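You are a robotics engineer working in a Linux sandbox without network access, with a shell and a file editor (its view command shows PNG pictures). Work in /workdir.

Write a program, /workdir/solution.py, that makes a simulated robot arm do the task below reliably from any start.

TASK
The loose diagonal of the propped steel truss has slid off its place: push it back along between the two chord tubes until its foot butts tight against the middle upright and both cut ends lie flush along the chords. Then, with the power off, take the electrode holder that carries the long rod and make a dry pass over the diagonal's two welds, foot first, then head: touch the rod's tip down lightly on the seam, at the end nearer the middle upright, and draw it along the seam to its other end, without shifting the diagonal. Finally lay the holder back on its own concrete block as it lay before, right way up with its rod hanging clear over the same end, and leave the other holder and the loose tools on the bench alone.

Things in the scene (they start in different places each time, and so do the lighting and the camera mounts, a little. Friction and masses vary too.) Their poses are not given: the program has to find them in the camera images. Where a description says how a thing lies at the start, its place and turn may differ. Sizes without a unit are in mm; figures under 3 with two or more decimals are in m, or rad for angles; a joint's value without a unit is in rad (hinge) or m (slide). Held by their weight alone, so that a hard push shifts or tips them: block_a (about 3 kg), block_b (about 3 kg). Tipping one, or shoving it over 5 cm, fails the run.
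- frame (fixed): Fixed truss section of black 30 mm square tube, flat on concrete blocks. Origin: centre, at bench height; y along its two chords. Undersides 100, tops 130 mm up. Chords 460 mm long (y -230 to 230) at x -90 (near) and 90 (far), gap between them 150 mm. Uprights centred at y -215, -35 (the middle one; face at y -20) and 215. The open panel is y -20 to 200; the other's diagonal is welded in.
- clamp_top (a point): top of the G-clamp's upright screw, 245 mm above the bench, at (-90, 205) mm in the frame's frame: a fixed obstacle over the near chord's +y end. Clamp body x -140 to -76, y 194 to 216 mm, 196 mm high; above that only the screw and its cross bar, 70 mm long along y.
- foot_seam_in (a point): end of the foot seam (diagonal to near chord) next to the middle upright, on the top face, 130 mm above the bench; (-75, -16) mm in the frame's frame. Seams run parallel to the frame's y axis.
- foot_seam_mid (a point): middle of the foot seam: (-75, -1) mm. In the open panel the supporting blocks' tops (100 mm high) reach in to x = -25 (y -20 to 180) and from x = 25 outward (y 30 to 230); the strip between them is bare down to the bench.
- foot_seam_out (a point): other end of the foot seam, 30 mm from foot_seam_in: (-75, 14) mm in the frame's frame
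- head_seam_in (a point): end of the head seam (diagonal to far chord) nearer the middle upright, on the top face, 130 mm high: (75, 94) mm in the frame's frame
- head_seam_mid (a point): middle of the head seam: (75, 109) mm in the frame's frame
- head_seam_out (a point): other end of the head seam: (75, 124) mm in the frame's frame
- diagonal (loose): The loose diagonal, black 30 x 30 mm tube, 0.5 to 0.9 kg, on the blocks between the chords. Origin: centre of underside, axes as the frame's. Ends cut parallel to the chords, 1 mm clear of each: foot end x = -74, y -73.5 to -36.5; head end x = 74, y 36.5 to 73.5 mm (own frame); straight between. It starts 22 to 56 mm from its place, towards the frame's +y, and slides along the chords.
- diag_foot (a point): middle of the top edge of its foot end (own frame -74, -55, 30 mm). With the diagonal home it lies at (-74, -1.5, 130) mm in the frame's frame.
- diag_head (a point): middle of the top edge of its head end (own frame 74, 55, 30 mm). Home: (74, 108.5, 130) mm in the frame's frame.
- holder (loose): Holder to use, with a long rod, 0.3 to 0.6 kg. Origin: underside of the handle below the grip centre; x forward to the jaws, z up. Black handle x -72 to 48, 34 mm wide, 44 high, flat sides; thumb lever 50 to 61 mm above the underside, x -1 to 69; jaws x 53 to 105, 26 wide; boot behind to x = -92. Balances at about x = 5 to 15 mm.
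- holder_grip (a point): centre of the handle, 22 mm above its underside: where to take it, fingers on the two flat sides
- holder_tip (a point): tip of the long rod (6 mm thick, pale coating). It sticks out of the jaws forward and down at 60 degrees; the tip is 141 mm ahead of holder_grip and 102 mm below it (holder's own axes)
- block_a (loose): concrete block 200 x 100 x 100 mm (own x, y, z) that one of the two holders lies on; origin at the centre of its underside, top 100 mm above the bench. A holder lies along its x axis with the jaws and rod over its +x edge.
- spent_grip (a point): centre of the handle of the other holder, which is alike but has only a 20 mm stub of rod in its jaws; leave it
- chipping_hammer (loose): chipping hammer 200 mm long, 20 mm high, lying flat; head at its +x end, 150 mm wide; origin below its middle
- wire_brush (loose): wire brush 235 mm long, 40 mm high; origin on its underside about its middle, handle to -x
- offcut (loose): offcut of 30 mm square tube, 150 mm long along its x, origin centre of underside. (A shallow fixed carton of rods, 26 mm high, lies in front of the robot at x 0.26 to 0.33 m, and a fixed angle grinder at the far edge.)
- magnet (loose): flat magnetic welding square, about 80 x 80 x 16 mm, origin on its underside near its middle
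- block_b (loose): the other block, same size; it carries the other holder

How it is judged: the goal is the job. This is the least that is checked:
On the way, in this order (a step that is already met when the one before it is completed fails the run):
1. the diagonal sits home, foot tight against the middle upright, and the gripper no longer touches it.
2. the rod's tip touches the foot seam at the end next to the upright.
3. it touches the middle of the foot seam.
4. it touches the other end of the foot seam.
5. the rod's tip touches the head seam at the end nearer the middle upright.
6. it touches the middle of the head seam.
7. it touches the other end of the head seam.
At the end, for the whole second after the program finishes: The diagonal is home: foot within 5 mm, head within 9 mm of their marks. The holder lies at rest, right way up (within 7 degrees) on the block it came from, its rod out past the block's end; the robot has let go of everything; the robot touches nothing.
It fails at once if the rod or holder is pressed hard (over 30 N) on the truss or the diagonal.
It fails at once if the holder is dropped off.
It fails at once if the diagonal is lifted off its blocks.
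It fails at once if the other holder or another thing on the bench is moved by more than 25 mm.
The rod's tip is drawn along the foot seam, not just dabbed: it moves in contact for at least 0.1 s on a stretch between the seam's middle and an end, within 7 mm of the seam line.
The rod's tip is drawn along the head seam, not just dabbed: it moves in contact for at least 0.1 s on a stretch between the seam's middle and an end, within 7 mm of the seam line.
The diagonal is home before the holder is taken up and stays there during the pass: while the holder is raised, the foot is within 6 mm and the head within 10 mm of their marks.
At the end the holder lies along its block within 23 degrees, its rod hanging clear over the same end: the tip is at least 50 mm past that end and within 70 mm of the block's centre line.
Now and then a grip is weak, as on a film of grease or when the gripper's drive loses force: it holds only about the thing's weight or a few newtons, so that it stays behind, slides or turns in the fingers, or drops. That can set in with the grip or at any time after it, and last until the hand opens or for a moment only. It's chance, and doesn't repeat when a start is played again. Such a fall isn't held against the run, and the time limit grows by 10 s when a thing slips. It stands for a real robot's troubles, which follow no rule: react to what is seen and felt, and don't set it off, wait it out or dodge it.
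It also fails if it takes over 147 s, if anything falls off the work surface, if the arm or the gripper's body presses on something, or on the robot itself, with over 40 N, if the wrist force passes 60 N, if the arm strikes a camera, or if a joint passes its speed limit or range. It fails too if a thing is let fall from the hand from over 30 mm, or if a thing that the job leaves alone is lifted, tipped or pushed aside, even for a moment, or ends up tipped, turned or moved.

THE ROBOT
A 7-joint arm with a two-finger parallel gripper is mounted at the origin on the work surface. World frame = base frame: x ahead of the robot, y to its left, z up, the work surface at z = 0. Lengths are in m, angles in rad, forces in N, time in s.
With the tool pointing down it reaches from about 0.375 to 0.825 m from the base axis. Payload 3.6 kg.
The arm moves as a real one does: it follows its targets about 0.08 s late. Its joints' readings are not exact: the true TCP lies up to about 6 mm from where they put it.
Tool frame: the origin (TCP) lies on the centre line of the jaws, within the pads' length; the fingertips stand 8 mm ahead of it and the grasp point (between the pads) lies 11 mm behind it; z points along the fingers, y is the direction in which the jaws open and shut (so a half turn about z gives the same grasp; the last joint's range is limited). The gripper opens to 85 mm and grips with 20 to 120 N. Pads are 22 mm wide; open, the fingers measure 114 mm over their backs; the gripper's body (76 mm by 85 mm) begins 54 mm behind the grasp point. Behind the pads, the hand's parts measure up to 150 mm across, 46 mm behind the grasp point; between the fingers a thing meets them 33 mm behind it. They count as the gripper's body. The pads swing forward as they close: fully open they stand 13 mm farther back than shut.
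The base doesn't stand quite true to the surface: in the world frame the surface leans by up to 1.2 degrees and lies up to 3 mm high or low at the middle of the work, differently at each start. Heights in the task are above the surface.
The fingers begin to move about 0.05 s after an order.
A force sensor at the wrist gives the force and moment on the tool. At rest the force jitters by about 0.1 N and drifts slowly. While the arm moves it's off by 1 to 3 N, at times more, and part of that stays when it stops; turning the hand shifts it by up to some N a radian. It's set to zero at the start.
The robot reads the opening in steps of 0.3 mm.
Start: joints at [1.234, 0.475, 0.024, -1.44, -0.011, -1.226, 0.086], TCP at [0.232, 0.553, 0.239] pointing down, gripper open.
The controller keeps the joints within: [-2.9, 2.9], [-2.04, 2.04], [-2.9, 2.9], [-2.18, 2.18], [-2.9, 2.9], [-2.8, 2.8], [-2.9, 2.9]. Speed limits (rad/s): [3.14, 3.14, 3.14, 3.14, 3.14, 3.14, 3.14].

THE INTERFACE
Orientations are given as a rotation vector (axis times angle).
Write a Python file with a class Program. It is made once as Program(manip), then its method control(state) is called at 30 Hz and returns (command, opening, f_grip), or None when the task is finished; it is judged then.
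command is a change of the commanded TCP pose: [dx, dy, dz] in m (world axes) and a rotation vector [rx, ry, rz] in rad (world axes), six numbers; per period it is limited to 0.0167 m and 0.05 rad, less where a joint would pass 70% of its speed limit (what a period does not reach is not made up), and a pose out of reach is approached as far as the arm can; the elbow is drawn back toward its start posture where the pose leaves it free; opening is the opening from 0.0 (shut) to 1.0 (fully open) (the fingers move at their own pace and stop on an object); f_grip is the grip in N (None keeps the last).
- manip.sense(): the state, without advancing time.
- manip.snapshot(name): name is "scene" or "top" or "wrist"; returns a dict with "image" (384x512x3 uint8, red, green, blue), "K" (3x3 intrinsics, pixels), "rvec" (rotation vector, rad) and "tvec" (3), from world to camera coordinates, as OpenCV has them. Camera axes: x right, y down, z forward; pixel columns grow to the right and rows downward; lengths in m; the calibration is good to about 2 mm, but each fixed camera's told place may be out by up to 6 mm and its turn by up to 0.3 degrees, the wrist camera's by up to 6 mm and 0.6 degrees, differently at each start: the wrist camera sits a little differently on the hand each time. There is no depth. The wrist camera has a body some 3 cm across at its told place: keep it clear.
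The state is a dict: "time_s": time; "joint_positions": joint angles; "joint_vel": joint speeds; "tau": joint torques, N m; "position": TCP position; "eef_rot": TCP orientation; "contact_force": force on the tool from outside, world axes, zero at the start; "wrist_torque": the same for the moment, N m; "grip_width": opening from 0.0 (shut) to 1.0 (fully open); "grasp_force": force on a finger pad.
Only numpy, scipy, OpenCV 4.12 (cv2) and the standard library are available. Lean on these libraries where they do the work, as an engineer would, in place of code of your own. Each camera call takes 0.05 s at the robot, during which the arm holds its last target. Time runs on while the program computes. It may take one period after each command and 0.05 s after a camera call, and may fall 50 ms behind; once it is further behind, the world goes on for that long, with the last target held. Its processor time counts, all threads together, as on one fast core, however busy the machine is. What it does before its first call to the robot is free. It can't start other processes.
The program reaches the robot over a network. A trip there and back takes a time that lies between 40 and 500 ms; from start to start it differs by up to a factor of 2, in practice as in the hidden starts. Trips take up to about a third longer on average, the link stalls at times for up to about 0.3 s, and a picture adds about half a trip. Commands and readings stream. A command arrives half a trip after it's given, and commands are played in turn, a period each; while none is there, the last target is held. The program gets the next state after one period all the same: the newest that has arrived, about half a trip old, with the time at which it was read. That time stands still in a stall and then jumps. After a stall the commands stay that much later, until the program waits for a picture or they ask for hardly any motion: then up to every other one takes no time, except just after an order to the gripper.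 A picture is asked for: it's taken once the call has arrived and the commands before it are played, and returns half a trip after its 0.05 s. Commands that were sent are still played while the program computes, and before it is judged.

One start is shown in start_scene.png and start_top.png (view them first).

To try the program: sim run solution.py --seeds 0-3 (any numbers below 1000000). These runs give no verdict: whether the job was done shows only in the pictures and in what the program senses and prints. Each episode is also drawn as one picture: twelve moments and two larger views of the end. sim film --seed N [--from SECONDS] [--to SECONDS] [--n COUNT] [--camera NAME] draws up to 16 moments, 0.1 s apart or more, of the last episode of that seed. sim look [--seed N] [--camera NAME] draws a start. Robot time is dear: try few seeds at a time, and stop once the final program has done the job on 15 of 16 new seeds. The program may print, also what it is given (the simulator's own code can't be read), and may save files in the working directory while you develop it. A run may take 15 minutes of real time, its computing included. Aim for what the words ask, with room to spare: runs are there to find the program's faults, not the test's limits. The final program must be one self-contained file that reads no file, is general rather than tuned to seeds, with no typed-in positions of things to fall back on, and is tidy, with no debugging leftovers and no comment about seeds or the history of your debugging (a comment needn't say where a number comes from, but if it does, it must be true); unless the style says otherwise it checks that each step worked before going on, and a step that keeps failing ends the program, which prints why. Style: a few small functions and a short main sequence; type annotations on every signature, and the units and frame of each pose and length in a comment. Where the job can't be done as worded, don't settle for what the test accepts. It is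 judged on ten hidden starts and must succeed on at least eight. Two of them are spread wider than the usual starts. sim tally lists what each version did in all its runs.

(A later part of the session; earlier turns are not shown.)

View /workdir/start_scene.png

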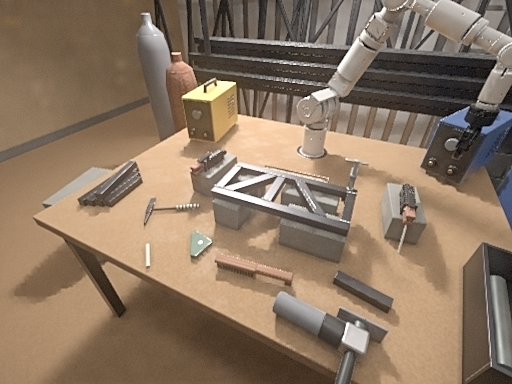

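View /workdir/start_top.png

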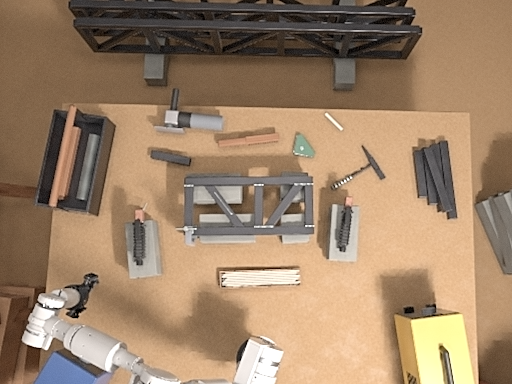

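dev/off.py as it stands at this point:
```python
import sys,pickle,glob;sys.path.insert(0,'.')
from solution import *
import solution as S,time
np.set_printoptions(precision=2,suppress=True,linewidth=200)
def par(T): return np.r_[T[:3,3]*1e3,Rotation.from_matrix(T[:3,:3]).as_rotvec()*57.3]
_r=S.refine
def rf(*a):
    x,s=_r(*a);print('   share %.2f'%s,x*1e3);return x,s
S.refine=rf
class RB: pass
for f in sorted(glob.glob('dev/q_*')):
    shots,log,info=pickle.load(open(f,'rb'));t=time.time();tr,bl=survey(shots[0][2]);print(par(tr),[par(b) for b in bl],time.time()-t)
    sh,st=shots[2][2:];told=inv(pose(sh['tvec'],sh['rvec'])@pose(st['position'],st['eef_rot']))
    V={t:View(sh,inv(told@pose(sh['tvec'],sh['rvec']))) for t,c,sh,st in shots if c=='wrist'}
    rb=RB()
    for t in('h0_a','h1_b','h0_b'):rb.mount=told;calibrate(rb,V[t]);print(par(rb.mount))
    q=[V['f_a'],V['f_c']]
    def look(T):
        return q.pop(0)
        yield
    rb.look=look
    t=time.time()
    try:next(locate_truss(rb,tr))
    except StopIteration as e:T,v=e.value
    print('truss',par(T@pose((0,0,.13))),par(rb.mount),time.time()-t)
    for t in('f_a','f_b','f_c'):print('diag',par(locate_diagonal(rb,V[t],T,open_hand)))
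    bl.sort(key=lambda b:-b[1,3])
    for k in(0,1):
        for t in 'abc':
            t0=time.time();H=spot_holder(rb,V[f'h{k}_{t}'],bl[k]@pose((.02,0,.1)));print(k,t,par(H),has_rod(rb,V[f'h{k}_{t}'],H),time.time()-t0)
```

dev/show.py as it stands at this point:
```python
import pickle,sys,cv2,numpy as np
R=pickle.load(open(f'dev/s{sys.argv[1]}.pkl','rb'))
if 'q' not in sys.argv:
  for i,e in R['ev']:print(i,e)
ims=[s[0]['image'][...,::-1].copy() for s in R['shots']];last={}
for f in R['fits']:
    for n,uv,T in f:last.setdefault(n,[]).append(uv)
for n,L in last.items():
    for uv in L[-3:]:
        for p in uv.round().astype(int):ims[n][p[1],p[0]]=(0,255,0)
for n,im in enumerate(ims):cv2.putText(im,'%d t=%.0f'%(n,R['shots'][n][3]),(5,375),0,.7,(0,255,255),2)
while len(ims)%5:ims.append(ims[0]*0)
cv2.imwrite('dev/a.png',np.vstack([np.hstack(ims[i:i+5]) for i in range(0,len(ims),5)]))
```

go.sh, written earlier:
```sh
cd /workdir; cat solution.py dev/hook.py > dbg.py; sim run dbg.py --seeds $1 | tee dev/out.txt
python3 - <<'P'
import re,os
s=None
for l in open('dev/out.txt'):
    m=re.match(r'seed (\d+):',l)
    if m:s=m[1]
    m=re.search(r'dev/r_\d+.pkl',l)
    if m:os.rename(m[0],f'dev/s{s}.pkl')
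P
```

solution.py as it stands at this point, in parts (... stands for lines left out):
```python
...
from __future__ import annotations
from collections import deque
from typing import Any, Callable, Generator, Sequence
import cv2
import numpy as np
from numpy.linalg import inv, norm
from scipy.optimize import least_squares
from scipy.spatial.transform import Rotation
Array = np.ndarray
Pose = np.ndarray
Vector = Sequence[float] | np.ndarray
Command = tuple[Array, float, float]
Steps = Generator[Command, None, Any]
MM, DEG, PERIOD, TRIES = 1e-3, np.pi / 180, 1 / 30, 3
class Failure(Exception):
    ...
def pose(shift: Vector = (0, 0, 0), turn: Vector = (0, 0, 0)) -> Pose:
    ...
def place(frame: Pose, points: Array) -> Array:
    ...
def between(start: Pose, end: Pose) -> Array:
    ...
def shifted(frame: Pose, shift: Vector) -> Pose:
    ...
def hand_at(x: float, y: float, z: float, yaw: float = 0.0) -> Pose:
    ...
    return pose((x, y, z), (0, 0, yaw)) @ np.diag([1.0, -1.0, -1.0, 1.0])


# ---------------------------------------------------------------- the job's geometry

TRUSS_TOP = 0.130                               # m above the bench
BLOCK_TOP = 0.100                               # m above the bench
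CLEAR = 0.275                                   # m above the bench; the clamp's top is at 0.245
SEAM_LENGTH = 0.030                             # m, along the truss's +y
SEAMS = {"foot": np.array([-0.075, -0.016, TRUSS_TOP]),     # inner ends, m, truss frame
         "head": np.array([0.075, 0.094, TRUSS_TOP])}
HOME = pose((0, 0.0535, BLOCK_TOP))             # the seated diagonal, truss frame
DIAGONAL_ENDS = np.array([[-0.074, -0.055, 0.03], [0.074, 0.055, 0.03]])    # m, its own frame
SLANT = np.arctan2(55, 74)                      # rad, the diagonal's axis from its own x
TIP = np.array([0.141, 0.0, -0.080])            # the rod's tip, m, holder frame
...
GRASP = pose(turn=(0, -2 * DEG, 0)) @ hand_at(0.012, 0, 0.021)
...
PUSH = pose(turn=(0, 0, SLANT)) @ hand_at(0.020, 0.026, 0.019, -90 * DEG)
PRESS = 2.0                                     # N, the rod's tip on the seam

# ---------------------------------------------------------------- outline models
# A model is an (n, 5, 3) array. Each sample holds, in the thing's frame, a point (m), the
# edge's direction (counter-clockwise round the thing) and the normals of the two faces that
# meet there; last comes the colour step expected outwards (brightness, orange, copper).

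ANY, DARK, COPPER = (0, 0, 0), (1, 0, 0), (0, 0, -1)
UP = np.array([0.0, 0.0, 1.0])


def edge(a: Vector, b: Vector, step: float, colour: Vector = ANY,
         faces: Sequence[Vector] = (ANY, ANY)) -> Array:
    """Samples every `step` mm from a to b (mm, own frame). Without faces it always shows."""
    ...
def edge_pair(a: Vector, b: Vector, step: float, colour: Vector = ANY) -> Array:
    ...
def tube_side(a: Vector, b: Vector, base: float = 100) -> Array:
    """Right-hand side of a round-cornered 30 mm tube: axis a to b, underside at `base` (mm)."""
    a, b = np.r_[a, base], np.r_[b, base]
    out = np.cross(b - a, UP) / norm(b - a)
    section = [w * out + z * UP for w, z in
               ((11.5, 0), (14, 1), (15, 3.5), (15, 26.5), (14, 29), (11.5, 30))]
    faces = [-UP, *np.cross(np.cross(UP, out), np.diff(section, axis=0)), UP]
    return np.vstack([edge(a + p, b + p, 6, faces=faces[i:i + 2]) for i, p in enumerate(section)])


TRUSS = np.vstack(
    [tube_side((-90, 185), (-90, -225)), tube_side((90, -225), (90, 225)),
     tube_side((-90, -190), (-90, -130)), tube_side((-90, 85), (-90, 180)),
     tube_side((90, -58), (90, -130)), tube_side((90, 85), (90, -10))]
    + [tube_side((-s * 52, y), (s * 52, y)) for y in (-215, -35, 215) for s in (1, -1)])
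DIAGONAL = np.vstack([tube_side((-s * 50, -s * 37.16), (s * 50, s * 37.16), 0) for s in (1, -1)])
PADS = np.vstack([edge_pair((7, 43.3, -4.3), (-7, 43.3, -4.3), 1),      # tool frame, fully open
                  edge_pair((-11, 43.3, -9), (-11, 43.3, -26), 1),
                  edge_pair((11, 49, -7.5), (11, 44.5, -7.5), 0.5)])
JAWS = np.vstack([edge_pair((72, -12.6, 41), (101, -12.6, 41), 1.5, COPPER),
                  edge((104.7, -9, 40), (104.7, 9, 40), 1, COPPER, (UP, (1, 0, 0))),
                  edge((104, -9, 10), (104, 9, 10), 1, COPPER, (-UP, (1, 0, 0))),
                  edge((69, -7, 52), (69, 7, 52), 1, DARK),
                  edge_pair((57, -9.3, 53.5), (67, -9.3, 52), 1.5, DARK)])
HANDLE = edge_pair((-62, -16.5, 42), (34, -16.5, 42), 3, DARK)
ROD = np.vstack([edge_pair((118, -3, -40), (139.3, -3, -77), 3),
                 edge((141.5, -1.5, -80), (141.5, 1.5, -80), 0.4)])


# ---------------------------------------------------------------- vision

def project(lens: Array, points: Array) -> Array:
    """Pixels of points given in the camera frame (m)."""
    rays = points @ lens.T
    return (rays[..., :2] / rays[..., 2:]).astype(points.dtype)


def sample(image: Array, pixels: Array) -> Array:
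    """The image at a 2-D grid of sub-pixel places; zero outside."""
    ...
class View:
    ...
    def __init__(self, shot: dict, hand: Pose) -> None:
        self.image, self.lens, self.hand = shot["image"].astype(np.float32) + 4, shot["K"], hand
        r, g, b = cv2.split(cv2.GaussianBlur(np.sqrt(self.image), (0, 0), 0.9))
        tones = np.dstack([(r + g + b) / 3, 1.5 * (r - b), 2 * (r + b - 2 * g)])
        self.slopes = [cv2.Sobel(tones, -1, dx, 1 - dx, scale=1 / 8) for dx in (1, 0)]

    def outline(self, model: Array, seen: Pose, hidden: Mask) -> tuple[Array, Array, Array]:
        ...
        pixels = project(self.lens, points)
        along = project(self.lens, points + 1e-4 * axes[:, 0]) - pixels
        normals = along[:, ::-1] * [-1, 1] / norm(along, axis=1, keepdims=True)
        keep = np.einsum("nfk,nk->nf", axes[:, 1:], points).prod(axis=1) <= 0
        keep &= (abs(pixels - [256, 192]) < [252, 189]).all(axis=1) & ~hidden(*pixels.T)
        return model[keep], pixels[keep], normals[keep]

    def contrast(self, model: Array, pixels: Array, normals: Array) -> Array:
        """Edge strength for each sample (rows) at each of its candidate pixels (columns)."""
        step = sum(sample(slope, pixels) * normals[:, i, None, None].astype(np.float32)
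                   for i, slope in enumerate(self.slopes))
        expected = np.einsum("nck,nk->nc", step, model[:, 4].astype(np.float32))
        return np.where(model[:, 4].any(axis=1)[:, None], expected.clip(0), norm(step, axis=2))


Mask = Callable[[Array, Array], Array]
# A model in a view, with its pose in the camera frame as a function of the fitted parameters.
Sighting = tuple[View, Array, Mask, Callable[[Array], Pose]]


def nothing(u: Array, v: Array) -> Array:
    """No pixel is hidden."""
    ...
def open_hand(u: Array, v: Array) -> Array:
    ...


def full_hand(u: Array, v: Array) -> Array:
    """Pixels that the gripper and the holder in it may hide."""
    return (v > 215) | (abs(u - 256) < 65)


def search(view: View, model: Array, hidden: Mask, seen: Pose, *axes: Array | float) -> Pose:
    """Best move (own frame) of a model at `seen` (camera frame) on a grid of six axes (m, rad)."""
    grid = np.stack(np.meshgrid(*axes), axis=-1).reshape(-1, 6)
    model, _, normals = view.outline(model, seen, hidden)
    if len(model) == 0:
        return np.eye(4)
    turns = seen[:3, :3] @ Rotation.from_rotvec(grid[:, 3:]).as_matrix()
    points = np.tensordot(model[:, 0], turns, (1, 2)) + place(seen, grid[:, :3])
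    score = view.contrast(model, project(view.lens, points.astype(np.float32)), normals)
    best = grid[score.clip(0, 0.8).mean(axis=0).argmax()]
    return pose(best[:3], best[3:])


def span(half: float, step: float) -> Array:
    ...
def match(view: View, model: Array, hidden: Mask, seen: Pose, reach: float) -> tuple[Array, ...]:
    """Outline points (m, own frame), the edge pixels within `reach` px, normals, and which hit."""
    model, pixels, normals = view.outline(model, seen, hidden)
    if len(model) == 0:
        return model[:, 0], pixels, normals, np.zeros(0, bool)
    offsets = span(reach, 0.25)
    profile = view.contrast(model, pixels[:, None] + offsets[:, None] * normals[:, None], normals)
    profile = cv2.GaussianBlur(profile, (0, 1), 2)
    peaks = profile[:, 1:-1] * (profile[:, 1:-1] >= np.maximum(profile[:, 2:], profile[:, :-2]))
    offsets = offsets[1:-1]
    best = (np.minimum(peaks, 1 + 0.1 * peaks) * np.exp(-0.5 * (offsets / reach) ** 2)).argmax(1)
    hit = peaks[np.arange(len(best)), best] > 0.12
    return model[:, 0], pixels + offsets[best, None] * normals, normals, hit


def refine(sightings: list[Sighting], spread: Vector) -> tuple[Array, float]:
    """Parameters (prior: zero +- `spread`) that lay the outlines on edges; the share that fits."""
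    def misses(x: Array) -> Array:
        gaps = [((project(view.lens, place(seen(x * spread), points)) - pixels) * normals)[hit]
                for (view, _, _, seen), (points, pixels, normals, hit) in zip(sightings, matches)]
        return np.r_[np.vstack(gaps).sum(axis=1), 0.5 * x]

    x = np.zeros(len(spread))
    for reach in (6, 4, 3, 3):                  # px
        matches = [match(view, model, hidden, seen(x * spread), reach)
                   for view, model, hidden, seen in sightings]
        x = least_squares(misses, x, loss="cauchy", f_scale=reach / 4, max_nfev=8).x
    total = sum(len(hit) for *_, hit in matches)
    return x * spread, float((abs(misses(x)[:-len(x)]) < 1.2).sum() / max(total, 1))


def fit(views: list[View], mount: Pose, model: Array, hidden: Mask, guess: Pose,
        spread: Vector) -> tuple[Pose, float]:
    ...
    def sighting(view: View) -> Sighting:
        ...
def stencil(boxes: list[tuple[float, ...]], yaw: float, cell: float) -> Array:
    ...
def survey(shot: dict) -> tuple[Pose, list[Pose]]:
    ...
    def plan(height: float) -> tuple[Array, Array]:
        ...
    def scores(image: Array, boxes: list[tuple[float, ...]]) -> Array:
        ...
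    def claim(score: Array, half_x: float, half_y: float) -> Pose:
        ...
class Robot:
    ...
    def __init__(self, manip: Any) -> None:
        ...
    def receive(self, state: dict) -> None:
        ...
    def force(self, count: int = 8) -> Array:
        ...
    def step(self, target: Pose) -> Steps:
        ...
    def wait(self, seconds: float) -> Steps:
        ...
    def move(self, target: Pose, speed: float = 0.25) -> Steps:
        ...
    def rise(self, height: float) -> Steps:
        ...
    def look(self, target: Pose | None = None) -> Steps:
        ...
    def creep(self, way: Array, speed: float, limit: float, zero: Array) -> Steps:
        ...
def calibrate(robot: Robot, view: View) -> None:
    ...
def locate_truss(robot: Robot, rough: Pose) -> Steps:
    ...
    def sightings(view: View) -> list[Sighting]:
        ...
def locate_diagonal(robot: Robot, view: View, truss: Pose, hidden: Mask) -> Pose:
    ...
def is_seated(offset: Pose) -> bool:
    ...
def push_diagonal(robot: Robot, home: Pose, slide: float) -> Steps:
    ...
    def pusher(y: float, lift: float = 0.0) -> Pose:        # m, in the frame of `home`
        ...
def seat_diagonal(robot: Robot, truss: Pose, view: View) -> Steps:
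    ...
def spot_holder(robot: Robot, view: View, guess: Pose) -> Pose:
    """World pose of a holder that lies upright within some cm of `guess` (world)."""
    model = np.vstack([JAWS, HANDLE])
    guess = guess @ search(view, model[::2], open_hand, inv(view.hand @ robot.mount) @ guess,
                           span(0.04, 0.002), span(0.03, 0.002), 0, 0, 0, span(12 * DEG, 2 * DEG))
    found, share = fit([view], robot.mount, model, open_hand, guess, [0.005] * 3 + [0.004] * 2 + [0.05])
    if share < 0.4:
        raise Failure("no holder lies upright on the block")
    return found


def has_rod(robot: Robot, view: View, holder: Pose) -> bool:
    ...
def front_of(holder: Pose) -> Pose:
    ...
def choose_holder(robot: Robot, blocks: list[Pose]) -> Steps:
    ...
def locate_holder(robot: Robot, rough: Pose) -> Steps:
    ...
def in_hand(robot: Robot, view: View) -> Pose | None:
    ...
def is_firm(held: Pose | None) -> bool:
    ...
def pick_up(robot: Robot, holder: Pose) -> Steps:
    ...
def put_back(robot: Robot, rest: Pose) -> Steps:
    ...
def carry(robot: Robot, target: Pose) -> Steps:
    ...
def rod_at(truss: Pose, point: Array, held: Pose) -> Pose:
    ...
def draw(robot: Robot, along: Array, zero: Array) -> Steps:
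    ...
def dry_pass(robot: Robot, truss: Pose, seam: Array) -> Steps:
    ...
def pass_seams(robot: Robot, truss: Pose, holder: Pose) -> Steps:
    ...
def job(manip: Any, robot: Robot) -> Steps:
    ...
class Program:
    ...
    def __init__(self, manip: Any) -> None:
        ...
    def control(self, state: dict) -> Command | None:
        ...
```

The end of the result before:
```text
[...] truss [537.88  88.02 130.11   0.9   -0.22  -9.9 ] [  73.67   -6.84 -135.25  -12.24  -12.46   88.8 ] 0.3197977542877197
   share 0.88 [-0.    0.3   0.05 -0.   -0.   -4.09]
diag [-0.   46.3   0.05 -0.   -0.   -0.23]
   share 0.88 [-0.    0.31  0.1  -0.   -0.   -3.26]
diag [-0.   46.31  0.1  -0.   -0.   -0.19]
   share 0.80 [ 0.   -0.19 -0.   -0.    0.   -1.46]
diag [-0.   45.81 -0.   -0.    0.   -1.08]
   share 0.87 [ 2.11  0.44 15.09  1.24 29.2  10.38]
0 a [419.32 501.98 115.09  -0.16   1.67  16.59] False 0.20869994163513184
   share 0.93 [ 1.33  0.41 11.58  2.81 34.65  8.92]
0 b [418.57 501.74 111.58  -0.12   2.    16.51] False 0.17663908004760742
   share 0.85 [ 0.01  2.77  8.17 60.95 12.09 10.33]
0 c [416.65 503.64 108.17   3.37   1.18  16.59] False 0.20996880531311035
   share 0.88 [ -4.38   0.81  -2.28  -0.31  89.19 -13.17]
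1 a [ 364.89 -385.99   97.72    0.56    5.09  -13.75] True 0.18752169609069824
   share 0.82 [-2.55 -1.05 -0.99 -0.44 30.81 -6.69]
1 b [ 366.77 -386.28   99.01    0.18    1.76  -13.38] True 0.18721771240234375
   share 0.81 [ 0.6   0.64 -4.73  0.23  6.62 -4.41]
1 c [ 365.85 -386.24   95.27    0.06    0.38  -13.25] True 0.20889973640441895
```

```bash
cd /workdir; python3 - <<'E'
s=open('solution.py').read()
s=s.replace("""        return np.r_[np.vstack(gaps).sum(axis=1), 0.5 * x]
""","""        soft = reach / 4                        # px; beyond this a stray edge counts for little
        gaps = np.vstack(gaps).sum(axis=1) / soft
        return np.r_[soft * np.sign(gaps) * np.sqrt(np.log1p(gaps ** 2)), x]
""")
s=s.replace("""least_squares(misses, x, loss="cauchy", f_scale=reach / 4, max_nfev=8).x""","least_squares(misses, x, max_nfev=10).x")
s=s.replace("[:-len(x)]) < 1.2)","[:-len(x)]) < 0.85)")
s=s.replace("""DIAGONAL = np.vstack([tube_side((-s * 50, -s * 37.16), (s * 50, s * 37.16), 0) for s in (1, -1)])
""","""DIAGONAL = np.vstack(                           # its sides, and those of the chalk line on top
    [tube_side((-s * 50, -s * 37.16), (s * 50, s * 37.16), 0) for s in (1, -1)]
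    + [edge((-s * 30.9, -s * 25.3, 30), (s * 33.1, s * 22.3, 30), 5, PALE) for s in (1, -1)])
""")
s=s.replace("ANY, DARK, COPPER = (0, 0, 0), (1, 0, 0), (0, 0, -1)","ANY, DARK, PALE, COPPER = (0, 0, 0), (1, 0, 0), (-1, 0, 0), (0, 0, -1)")
open('solution.py','w').write(s)
E
cat > dev/shape.py <<'E'
import sys,pickle,glob;sys.path.insert(0,'.')
from solution import *
np.set_printoptions(precision=2,suppress=True,linewidth=200)
def par(T): return np.r_[T[:3,3]*1e3,Rotation.from_matrix(T[:3,:3]).as_rotvec()*57.3]
Cs=[[71.45,-2.35,-133.53,-12.56,-12.04,89.46],[73.67,-6.84,-135.25,-12.24,-12.46,88.8]]
H0=[[345.5,402.7,100,4.5],[387,-327.5,100,15.9],[417,502,104,16.5],[366,-386,96,-13.4]]
def model(p,rod):
    wj,zj,xj,zf,xb,xl,zl,wl,wh,zh,xt,wr=p
    E=[edge_pair((72,-wj,zj),(101,-wj,zj),1.5,COPPER),edge((xj,-9,zf),(xj,9,zf),1,COPPER,(UP,(1,0,0))),edge((xb,-9,10),(xb,9,10),1,COPPER,(-UP,(1,0,0))),
     edge((xl,-7,zl),(xl,7,zl),1,DARK),edge_pair((57,-wl,zl+1.5),(67,-wl,zl),1.5,DARK),edge_pair((-62,-wh,zh),(34,-wh,zh),3,DARK)]
    if rod:E+=[edge_pair((118,-wr,-40),(139.3,-wr,-77),3),edge((xt,-1.5,-80),(xt,1.5,-80),0.4)]
    return np.vstack(E)
BL=np.vstack([edge_pair((-90,-50,0),(90,-50,0),5),edge((100,-45,0),(100,-20,0),3),edge((100,20,0),(100,45,0),3)])
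p0=np.array([12.6,41,104.7,40,104,69,52,9.3,16.5,42,141.5,3]);S=[]
for n,f in enumerate(sorted(glob.glob('dev/q_*'))):
    shots,log,info=pickle.load(open(f,'rb'));sh,st=shots[2][2:];told=inv(pose(sh['tvec'],sh['rvec'])@pose(st['position'],st['eef_rot']))
    V={t:View(sh,inv(told@pose(sh['tvec'],sh['rvec']))) for t,c,sh,st in shots if c=='wrist'}
    C=pose(np.array(Cs[n][:3])*MM,np.array(Cs[n][3:])/57.3)
    for k in(0,1):
        h=H0[2*n+k];H=pose(np.array(h[:3])*MM,(0,0,h[3]/57.3));vs=[V[f'h{k}_{t}'] for t in 'abc']
        B=H@pose((-.03,0,0));v=vs[2];B=B@search(v,BL,open_hand,inv(v.hand@C)@B,span(.02,.002),span(.02,.002),0,0,0,span(.1,.02))
        B,sb=fit(vs+[V[f'h{k}_s']],C,BL,open_hand,B,[.005]*3+[.02]*3)
        H=B@pose(np.r_[(inv(B)@H)[:2,3],0],(0,0,par(inv(B)@H)[5]/57.3))
        rod=(2*n+k) in(0,3)
        H2,s2=fit(vs,C,model(p0,rod),open_hand,H,[.005]*3+[.01]*2+[.03])
        H,s=fit(vs,C,model(p0,rod),open_hand,H,[.005]*2+[1e-6]*3+[.03]);print('block',par(B),round(sb,2),'holder rel',par(inv(B)@H),round(s,2),par(inv(B)@H2),round(s2,2));S.append([H,vs,C,rod])
p=p0+1e-3
for it in range(3):
    ms=[]
    for H,vs,C,rod in S:
        E=model(p,rod);J=np.stack([(model(p+1e-7*e,rod)[:,0]-E[:,0])*1e7 for e in np.eye(12)],-1)
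        for v in vs:
            P,uv,n,hit=match(v,E,open_hand,inv(v.hand@C)@H,3);idx=[np.argmin(norm(E[:,0]-q,axis=1)) for q in P[hit]];ms.append((P[hit],J[idx],uv[hit],n[hit]))
    def res(x):
        r=[];c=0
        for i,(H,vs,C,rod) in enumerate(S):
            for v in vs:
                P,J,uv,n=ms[c];c+=1;a=x[12+3*i:15+3*i]
                r.append(((project(v.lens,place(inv(v.hand@C)@H@pose((a[0]*MM,a[1]*MM,0),(0,0,a[2]/200)),P+J@x[:12]))-uv)*n).sum(1))
        return np.concatenate(r+[x*.1,[(p[5]+x[5]-69)*3,(p[2]+x[2]-105)*3]])
    x=least_squares(res,np.zeros(24),loss='soft_l1',f_scale=.5).x;p+=x[:12]
    for i,s in enumerate(S):a=x[12+3*i:15+3*i];s[0]=s[0]@pose((a[0]*MM,a[1]*MM,0),(0,0,a[2]/200))
    print(p,np.median(abs(res(x))))
E
python3 dev/shape.py; python3 dev/off.py | grep -A0 -E "diag|truss"
```

```text
block [317.31 404.07  95.75   2.67  -0.35   2.31] 0.82 holder rel [28.74 -0.29  0.    0.   -0.    2.06] 0.47 [26.95  0.3   9.83  0.7   1.58  2.08] 0.72
block [ 362.89 -331.84  100.28   -0.34    0.9    10.8 ] 0.88 holder rel [24.67 -0.53  0.   -0.   -0.    5.07] 0.86 [24.31 -0.58  2.98 -0.18  0.73  5.08] 0.87
block [392.99 488.94 101.89   1.41   0.1   18.62] 0.94 holder rel [27.27  5.2   0.    0.   -0.   -2.12] 0.71 [27.7   5.13  3.6   0.13  0.23 -2.05] 0.84
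block [ 337.35 -378.42   89.34    0.81   -0.16  -11.53] 0.92 holder rel [29.76 -1.54  0.    0.   -0.   -1.74] 0.66 [30.49 -1.07  3.37  0.38 -0.62 -1.83] 0.78
[ 12.95  43.89 105.48  38.74 103.68  69.03  52.68   8.98  17.16  39.78 143.21   2.09] 0.403757010980745
[ 12.93  44.39 105.45  38.91 103.55  69.03  52.73   8.98  17.04  43.03 143.57   2.08] 0.34257136976012437
[ 12.94  44.25 105.53  38.57 103.52  69.05  52.75   8.99  16.96  44.66 143.57   2.08] 0.29409399913979545
truss [628.23 -46.59 128.59  -0.05  -0.06  11.9 ] [  71.36   -2.21 -133.59  -12.5   -12.04   89.49] 0.4512135982513428
--
diag [ 0.   31.92 -0.01  0.    0.   -0.79]
--
diag [-0.   31.8  -0.01 -0.   -0.   -0.58]
--
diag [-0.   33.56  0.    0.    0.    1.62]
--
truss [537.85  88.06 130.09   0.91  -0.21  -9.94] [  73.68   -6.74 -135.25  -12.23  -12.48   88.84] 0.22962260246276855
--
diag [ 0.   43.84 -0.    0.    0.    1.45]
--
diag [ 0.   43.82  0.    0.    0.    1.95]
--
diag [-0.   45.17 -0.    0.    0.   -1.73]
```

```bash
cd /workdir; python3 - <<'E'
s=open('solution.py').read()
a=s.index("JAWS = ");b=s.index("\n\n\n# ---------------------------------------------------------------- vision")
s=s[:a]+'''JAWS = np.vstack([edge_pair((72, -13, 44), (101, -13, 44), 1.5, COPPER),
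                  edge((105.3, -9, 40), (105.3, 9, 40), 1, COPPER, (UP, (1, 0, 0))),
                  edge((103.5, -9, 10), (103.5, 9, 10), 1, COPPER, (-UP, (1, 0, 0))),
                  edge((69, -7, 52.7), (69, 7, 52.7), 1, DARK),         # the lever over them
                  edge_pair((57, -9, 54), (67, -9, 53), 1.5, DARK)])
HANDLE = edge_pair((-62, -17, 44), (34, -17, 44), 3, DARK)
ROD = np.vstack([edge_pair((118, -2.2, -40), (139.3, -2.2, -77), 3),
                 edge((143.5, -1, -80), (143.5, 1, -80), 0.25)])'''+s[b:]
open('solution.py','w').write(s)
s=open('dev/off.py').read()
s=s.replace("    bl.sort","""    a,b=np.meshgrid(np.arange(-90,90,.2),np.arange(30,-30,-.2));P=np.dstack([a,b,a*0+30])*MM
    for t in('f_a','f_c'):
        v=V[t];ims.append(sample(v.image,project(v.lens,place(inv(v.hand@rb.mount)@T@HOME@pose((0,[.0357,.046][len(ims)//2],0),(0,0,SLANT)),P))));ims[-1][::25,::4]=(0,255,0);ims[-1][::4,::50]=(0,255,0);ims[-1][150,::2]=(255,0,0)
    cv2.imwrite('dev/a.png',np.vstack(ims)[...,::-1])
    bl.sort""").replace("class RB","ims=[]\nclass RB")
open('dev/off.py','w').write(s)
E
python3 dev/off.py | grep -B1 -E "^[01] "
```

View /workdir/dev/a.png

```text
   share 0.79 [ -0.11  -0.75  -2.21   0.4   -0.16 -10.06]
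0 a [352.22 403.14  97.79   0.02  -0.01   4.42] True 0.24370789527893066
   share 0.68 [-1.14 -0.64 -1.42  0.52  0.15 25.66]
0 b [353.15 403.3   98.58   0.03   0.01   4.47] True 0.18246221542358398
   share 0.62 [ 0.23  0.66 -2.41  0.33  1.58 -9.81]
0 c [336.56 401.74  97.59   0.02   0.09   4.44] False 0.19716763496398926
   share 0.97 [-4.26 -0.63 -4.24 -0.07  2.17 16.1 ]
1 a [ 386.83 -327.67   95.76   -0.02    0.12   15.92] False 0.21191167831420898
   share 0.94 [-1.5  -0.76 -2.48  0.31  2.21 17.32]
1 b [ 387.55 -327.39   97.52    0.      0.13   15.99] False 0.17316508293151855
   share 0.83 [  0.75  -1.28  -3.28   0.83   1.9  -19.02]
1 c [ 387.93 -327.59   96.72    0.03    0.12   15.91] False 0.27926135063171387
--
   share 0.90 [ 1.19  0.42  5.03  0.14 -1.18  9.28]
0 a [418.44 501.7  105.03   0.02  -0.07  16.53] False 0.19194650650024414
   share 0.96 [ 0.91  0.46  3.07 -0.12 -1.49  7.66]
0 b [418.15 501.67 103.07   0.01  -0.09  16.44] False 0.13552045822143555
   share 0.86 [ 0.41  0.37  1.12  0.33 -1.79  9.51]
0 c [417.7  501.44 101.12   0.03  -0.1   16.55] False 0.19007372856140137
   share 0.80 [-2.88 -1.24 -8.32  0.43 -0.62 -7.29]
1 a [ 366.41 -386.4    91.68    0.02   -0.04  -13.42] True 0.1817007064819336
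   share 0.87 [-2.55 -1.26 -8.41  0.76 -0.05 -3.82]
1 b [ 366.73 -386.48   91.59    0.04   -0.01  -13.22] True 0.14010357856750488
   share 0.80 [  1.     0.42 -10.7    1.13  -0.66  -4.48]
1 c [ 366.18 -386.54   89.3     0.06   -0.05  -13.26] True 0.1302628517150879
[ WARN:0@2.305] global loadsave.cpp:1063 imwrite_ Unsupported depth image for selected encoder is fallbacked to CV_8U.
```

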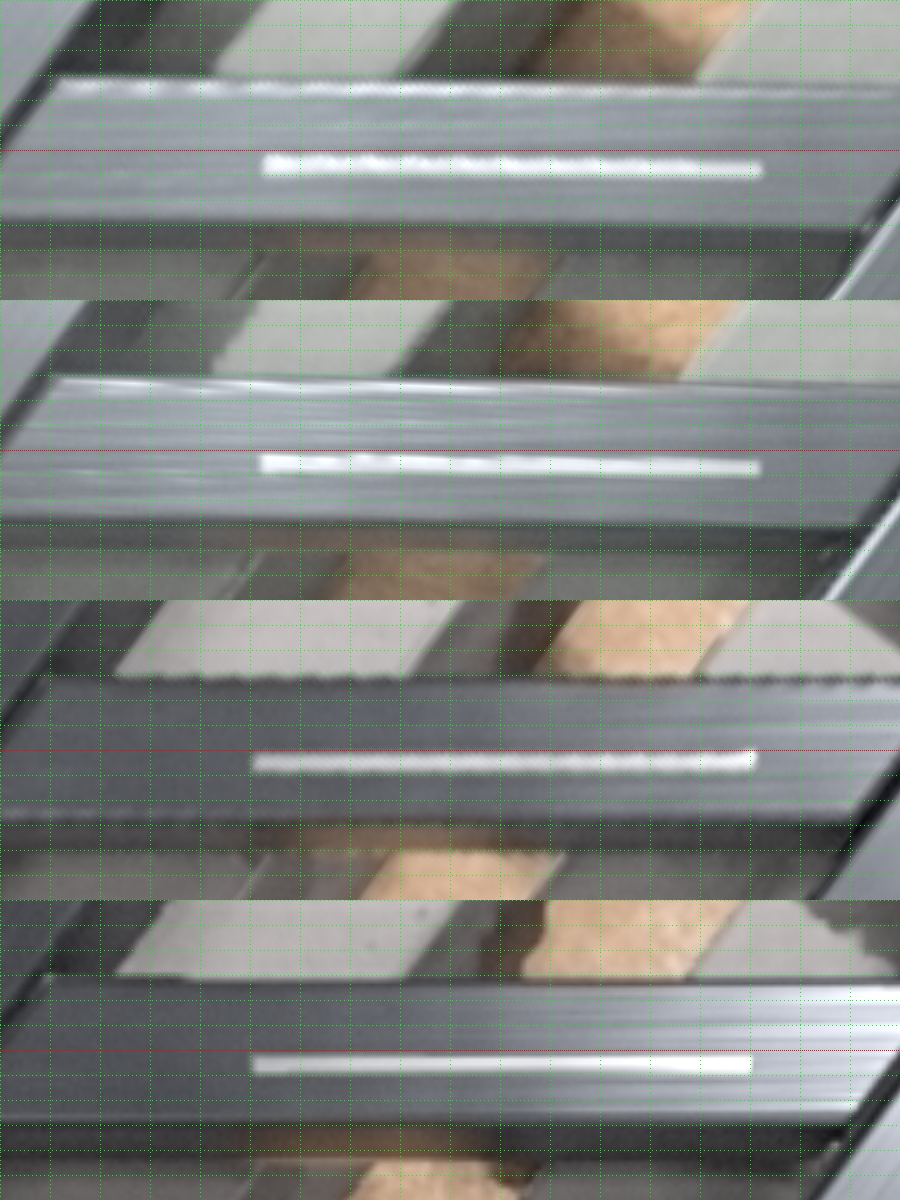

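```bash
cd /workdir; python3 - <<'E'
import numpy as np
c,s_=np.cos(np.arctan2(55,74)),np.sin(np.arctan2(55,74))
for u,v in((-36,-4.5),(58,-4.5),(58,-.9),(-36,-.9)):print(round(u*c-v*s_,1),round(u*s_+v*c,1))
s=open('solution.py').read()
s=s.replace("""    + [edge((-s * 30.9, -s * 25.3, 30), (s * 33.1, s * 22.3, 30), 5, PALE) for s in (1, -1)])
""","""    + [edge((-26.2, -25.1, 30), (49.2, 31, 30), 5, PALE),
       edge((47.1, 33.9, 30), (-28.4, -22.2, 30), 5, PALE)])
""")
s=s.replace("ANY, DARK, PALE, COPPER = (0, 0, 0), (1, 0, 0), (-1, 0, 0), (0, 0, -1)","ANY, DARK, PALE = (0, 0, 0), (1, 0, 0), (-1, 0, 0)\nCOPPER, ON_COPPER = (0, 0, -1), (0, 0.4, 0.6)")
s=s.replace("(69, 7, 52.7), 1, DARK),     ","(69, 7, 52.7), 1, ON_COPPER),").replace("53), 1.5, DARK)","53), 1.5, ON_COPPER)")
s=s.replace("""        self.slopes = [cv2.Sobel(tones, -1, dx, 1 - dx, scale=1 / 8) for dx in (1, 0)]
""","""        self.sharp = [cv2.Sobel(tones, -1, dx, 1 - dx, scale=1 / 8) for dx in (1, 0)]
        self.blurred = [2 * cv2.GaussianBlur(slope, (0, 0), 2) for slope in self.sharp]
""")
a=s.index("    def contrast(");b=s.index("Mask = Callable")
s=s[:a].rstrip()+"\n\n\n"+s[b:]
a=s.index("def search(");b=s.index("def span(")
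s=s[:a]+'''def contrast(slopes: list[Array], model: Array, pixels: Array, normals: Array) -> Array:
    """Edge strength for each sample (rows) at each of its candidate pixels (columns)."""
    step = sum(sample(slope, pixels) * normals[:, i, None, None].astype(np.float32)
               for i, slope in enumerate(slopes))
    expected = np.einsum("nck,nk->nc", step, model[:, 4].astype(np.float32))
    return np.where(model[:, 4].any(axis=1)[:, None], expected.clip(0), norm(step, axis=2))


def search(view: View, model: Array, hidden: Mask, seen: Pose, *axes: Array | float) -> Pose:
    """Best move (own frame) of a model at `seen` (camera frame) on a grid of six axes (m, rad)."""
    def grid(values: Sequence[Array | float]) -> Array:
        return np.stack(np.meshgrid(*values), axis=-1).reshape(-1, 6)

    def ranked(moves: Array, slopes: list[Array]) -> Array:
        turns = seen[:3, :3] @ Rotation.from_rotvec(moves[:, 3:]).as_matrix()
        points = np.tensordot(model[:, 0], turns, (1, 2)) + place(seen, moves[:, :3])
        score = contrast(slopes, model, project(view.lens, points.astype(np.float32)), normals)
        return moves[np.argsort(-np.tanh(score).sum(axis=0))]

    model, _, normals = view.outline(model, seen, hidden)
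    if len(model) == 0:
        return np.eye(4)
    leads = ranked(grid(axes), view.blurred)[:30]
    nudges = grid([np.array([-1, 0, 1]) * (a[1] - a[0]) / 3 if np.ndim(a) else 0 for a in axes])
    best = ranked((leads[:, None] + nudges).reshape(-1, 6), view.sharp)[0]
    return pose(best[:3], best[3:])


'''+s[b:]
s=s.replace("""    profile = view.contrast(model, pixels[:, None] + offsets[:, None] * normals[:, None], normals)
    profile = cv2.GaussianBlur(profile, (0, 1), 2)
""","""    across = pixels[:, None] + offsets[:, None] * normals[:, None]
    profile = cv2.GaussianBlur(contrast(view.sharp, model, across, normals), (0, 1), 2)
""")
s=s.replace("""span(0.04, 0.002), span(0.03, 0.002), 0, 0, 0, span(12 * DEG, 2 * DEG))""","""span(0.036, 0.003), span(0.03, 0.002), 0, 0, 0, span(12 * DEG, 2 * DEG))""")
open('solution.py','w').write(s)
E
python3 dev/off.py | grep -B1 -E "^[01] |diag"
```

```text
-26.2 -25.1
49.2 31.0
47.1 33.9
-28.4 -22.2
   share 0.89 [-0.    0.13  0.01 -0.   -0.    2.6 ]
diag [ 0.   35.13  0.01 -0.   -0.   -0.52]
   share 0.89 [-0.    0.2   0.   -0.   -0.    2.25]
diag [ 0.   35.2   0.   -0.   -0.   -0.54]
   share 0.95 [ 0.   -0.1   0.    0.    0.   -2.56]
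diag [-0.   35.57  0.    0.    0.   -0.48]
   share 0.93 [ 0.05 -0.23 -1.88  0.07  0.31  2.3 ]
0 a [344.37 402.58  98.12   0.     0.02   4.47] True 0.15967655181884766
   share 0.96 [-0.93 -0.23 -1.85 -0.25  1.46  3.94]
0 b [344.4  402.56  98.15  -0.02   0.08   4.56] True 0.13924908638000488
   share 0.88 [-0.05 -0.42 -2.54 -0.18 -0.16  2.51]
0 c [345.29 402.44  97.46  -0.01  -0.01   4.48] True 0.14621448516845703
   share 0.89 [-0.07 -0.3  -1.45  0.13 -1.58  4.46]
1 a [ 386.96 -327.55   98.55    0.02   -0.09   15.92] False 0.14078187942504883
   share 0.85 [-0.35 -0.11 -0.71  0.23 -2.33  5.94]
1 b [ 387.62 -327.29   99.29    0.03   -0.13   16.01] False 0.1276557445526123
   share 0.82 [ 0.54 -0.52 -1.8   0.27 -1.47  4.99]
1 c [ 387.6  -327.6    98.2     0.03   -0.08   15.95] False 0.19684410095214844
--
   share 0.95 [ 0.    0.01  0.01 -0.   -0.   -0.41]
diag [ 0.   46.34  0.01 -0.   -0.   -0.02]
   share 0.93 [ 0.   -0.1   0.02 -0.   -0.   -1.74]
diag [ 0.   46.23  0.02 -0.   -0.   -0.1 ]
   share 0.87 [-0.    0.07  0.01 -0.   -0.    5.11]
diag [ 0.   46.07  0.01 -0.   -0.   -0.37]
   share 0.87 [ 1.48 -0.28  7.87  0.11 -3.75 -1.83]
0 a [418.7  501.77 107.87   0.04  -0.21  16.56] False 0.14068007469177246
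   share 0.91 [ 1.1  -0.24  4.51  0.36 -3.98  8.16]
0 b [418.33 501.68 104.51   0.05  -0.22  16.47] False 0.12874960899353027
   share 0.73 [-0.6   0.38  1.31  0.32 -1.49 -2.55]
0 c [417.68 501.47 101.31   0.03  -0.08  16.52] False 0.17479610443115234
   share 0.81 [-1.69 -0.51 -6.44  0.24 -2.04 -6.15]
1 a [ 366.59 -386.34   93.56    0.     -0.12  -13.35] True 0.13141083717346191
   share 0.89 [-1.34 -0.49 -6.16  0.24 -3.42 -2.39]
1 b [ 366.94 -386.4    93.84   -0.01   -0.2   -13.14] True 0.13217949867248535
   share 0.77 [  0.79  -0.21 -10.17   0.11  -2.34  -3.88]
1 c [ 366.01 -386.47   89.83   -0.01   -0.13  -13.22] True 0.1562488079071045
[ WARN:0@2.999] global loadsave.cpp:1063 imwrite_ Unsupported depth image for selected encoder is fallbacked to CV_8U.
```

```bash
cd /workdir; sed -i 's/^CLEAR = 0.275 /CLEAR = 0.285 /' solution.py; bash dev/go.sh 1; python3 dev/show.py 1
```

View /workdir/dev/a.png

```text
seed 1: stopped at 157.01 s: out of time (157.01 s, 3.08 s of it while the program computed)
  peaks (forces smoothed over 0.04 s; joint_speed as a share of its limit): {'wrist_N': 15.0, 'joint_speed': 0.38}
  printed:
    the pass over the head seam failed: laying the holder down to regrip
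    the pass over the head seam failed: laying the holder down to regrip
    the pass over the head seam failed: laying the holder down to regrip
seed 1 drawn, picture: /workdir/pics/film_4_1.png
1 run
Traceback (most recent call last):
  File "/workdir/dev/show.py", line 2, in <module>
    R=pickle.load(open(f'dev/s{sys.argv[1]}.pkl','rb'))
                  ~~~~^^^^^^^^^^^^^^^^^^^^^^^^^^^^^^^^
FileNotFoundError: [Errno 2] No such file or directory: 'dev/s1.pkl'
```

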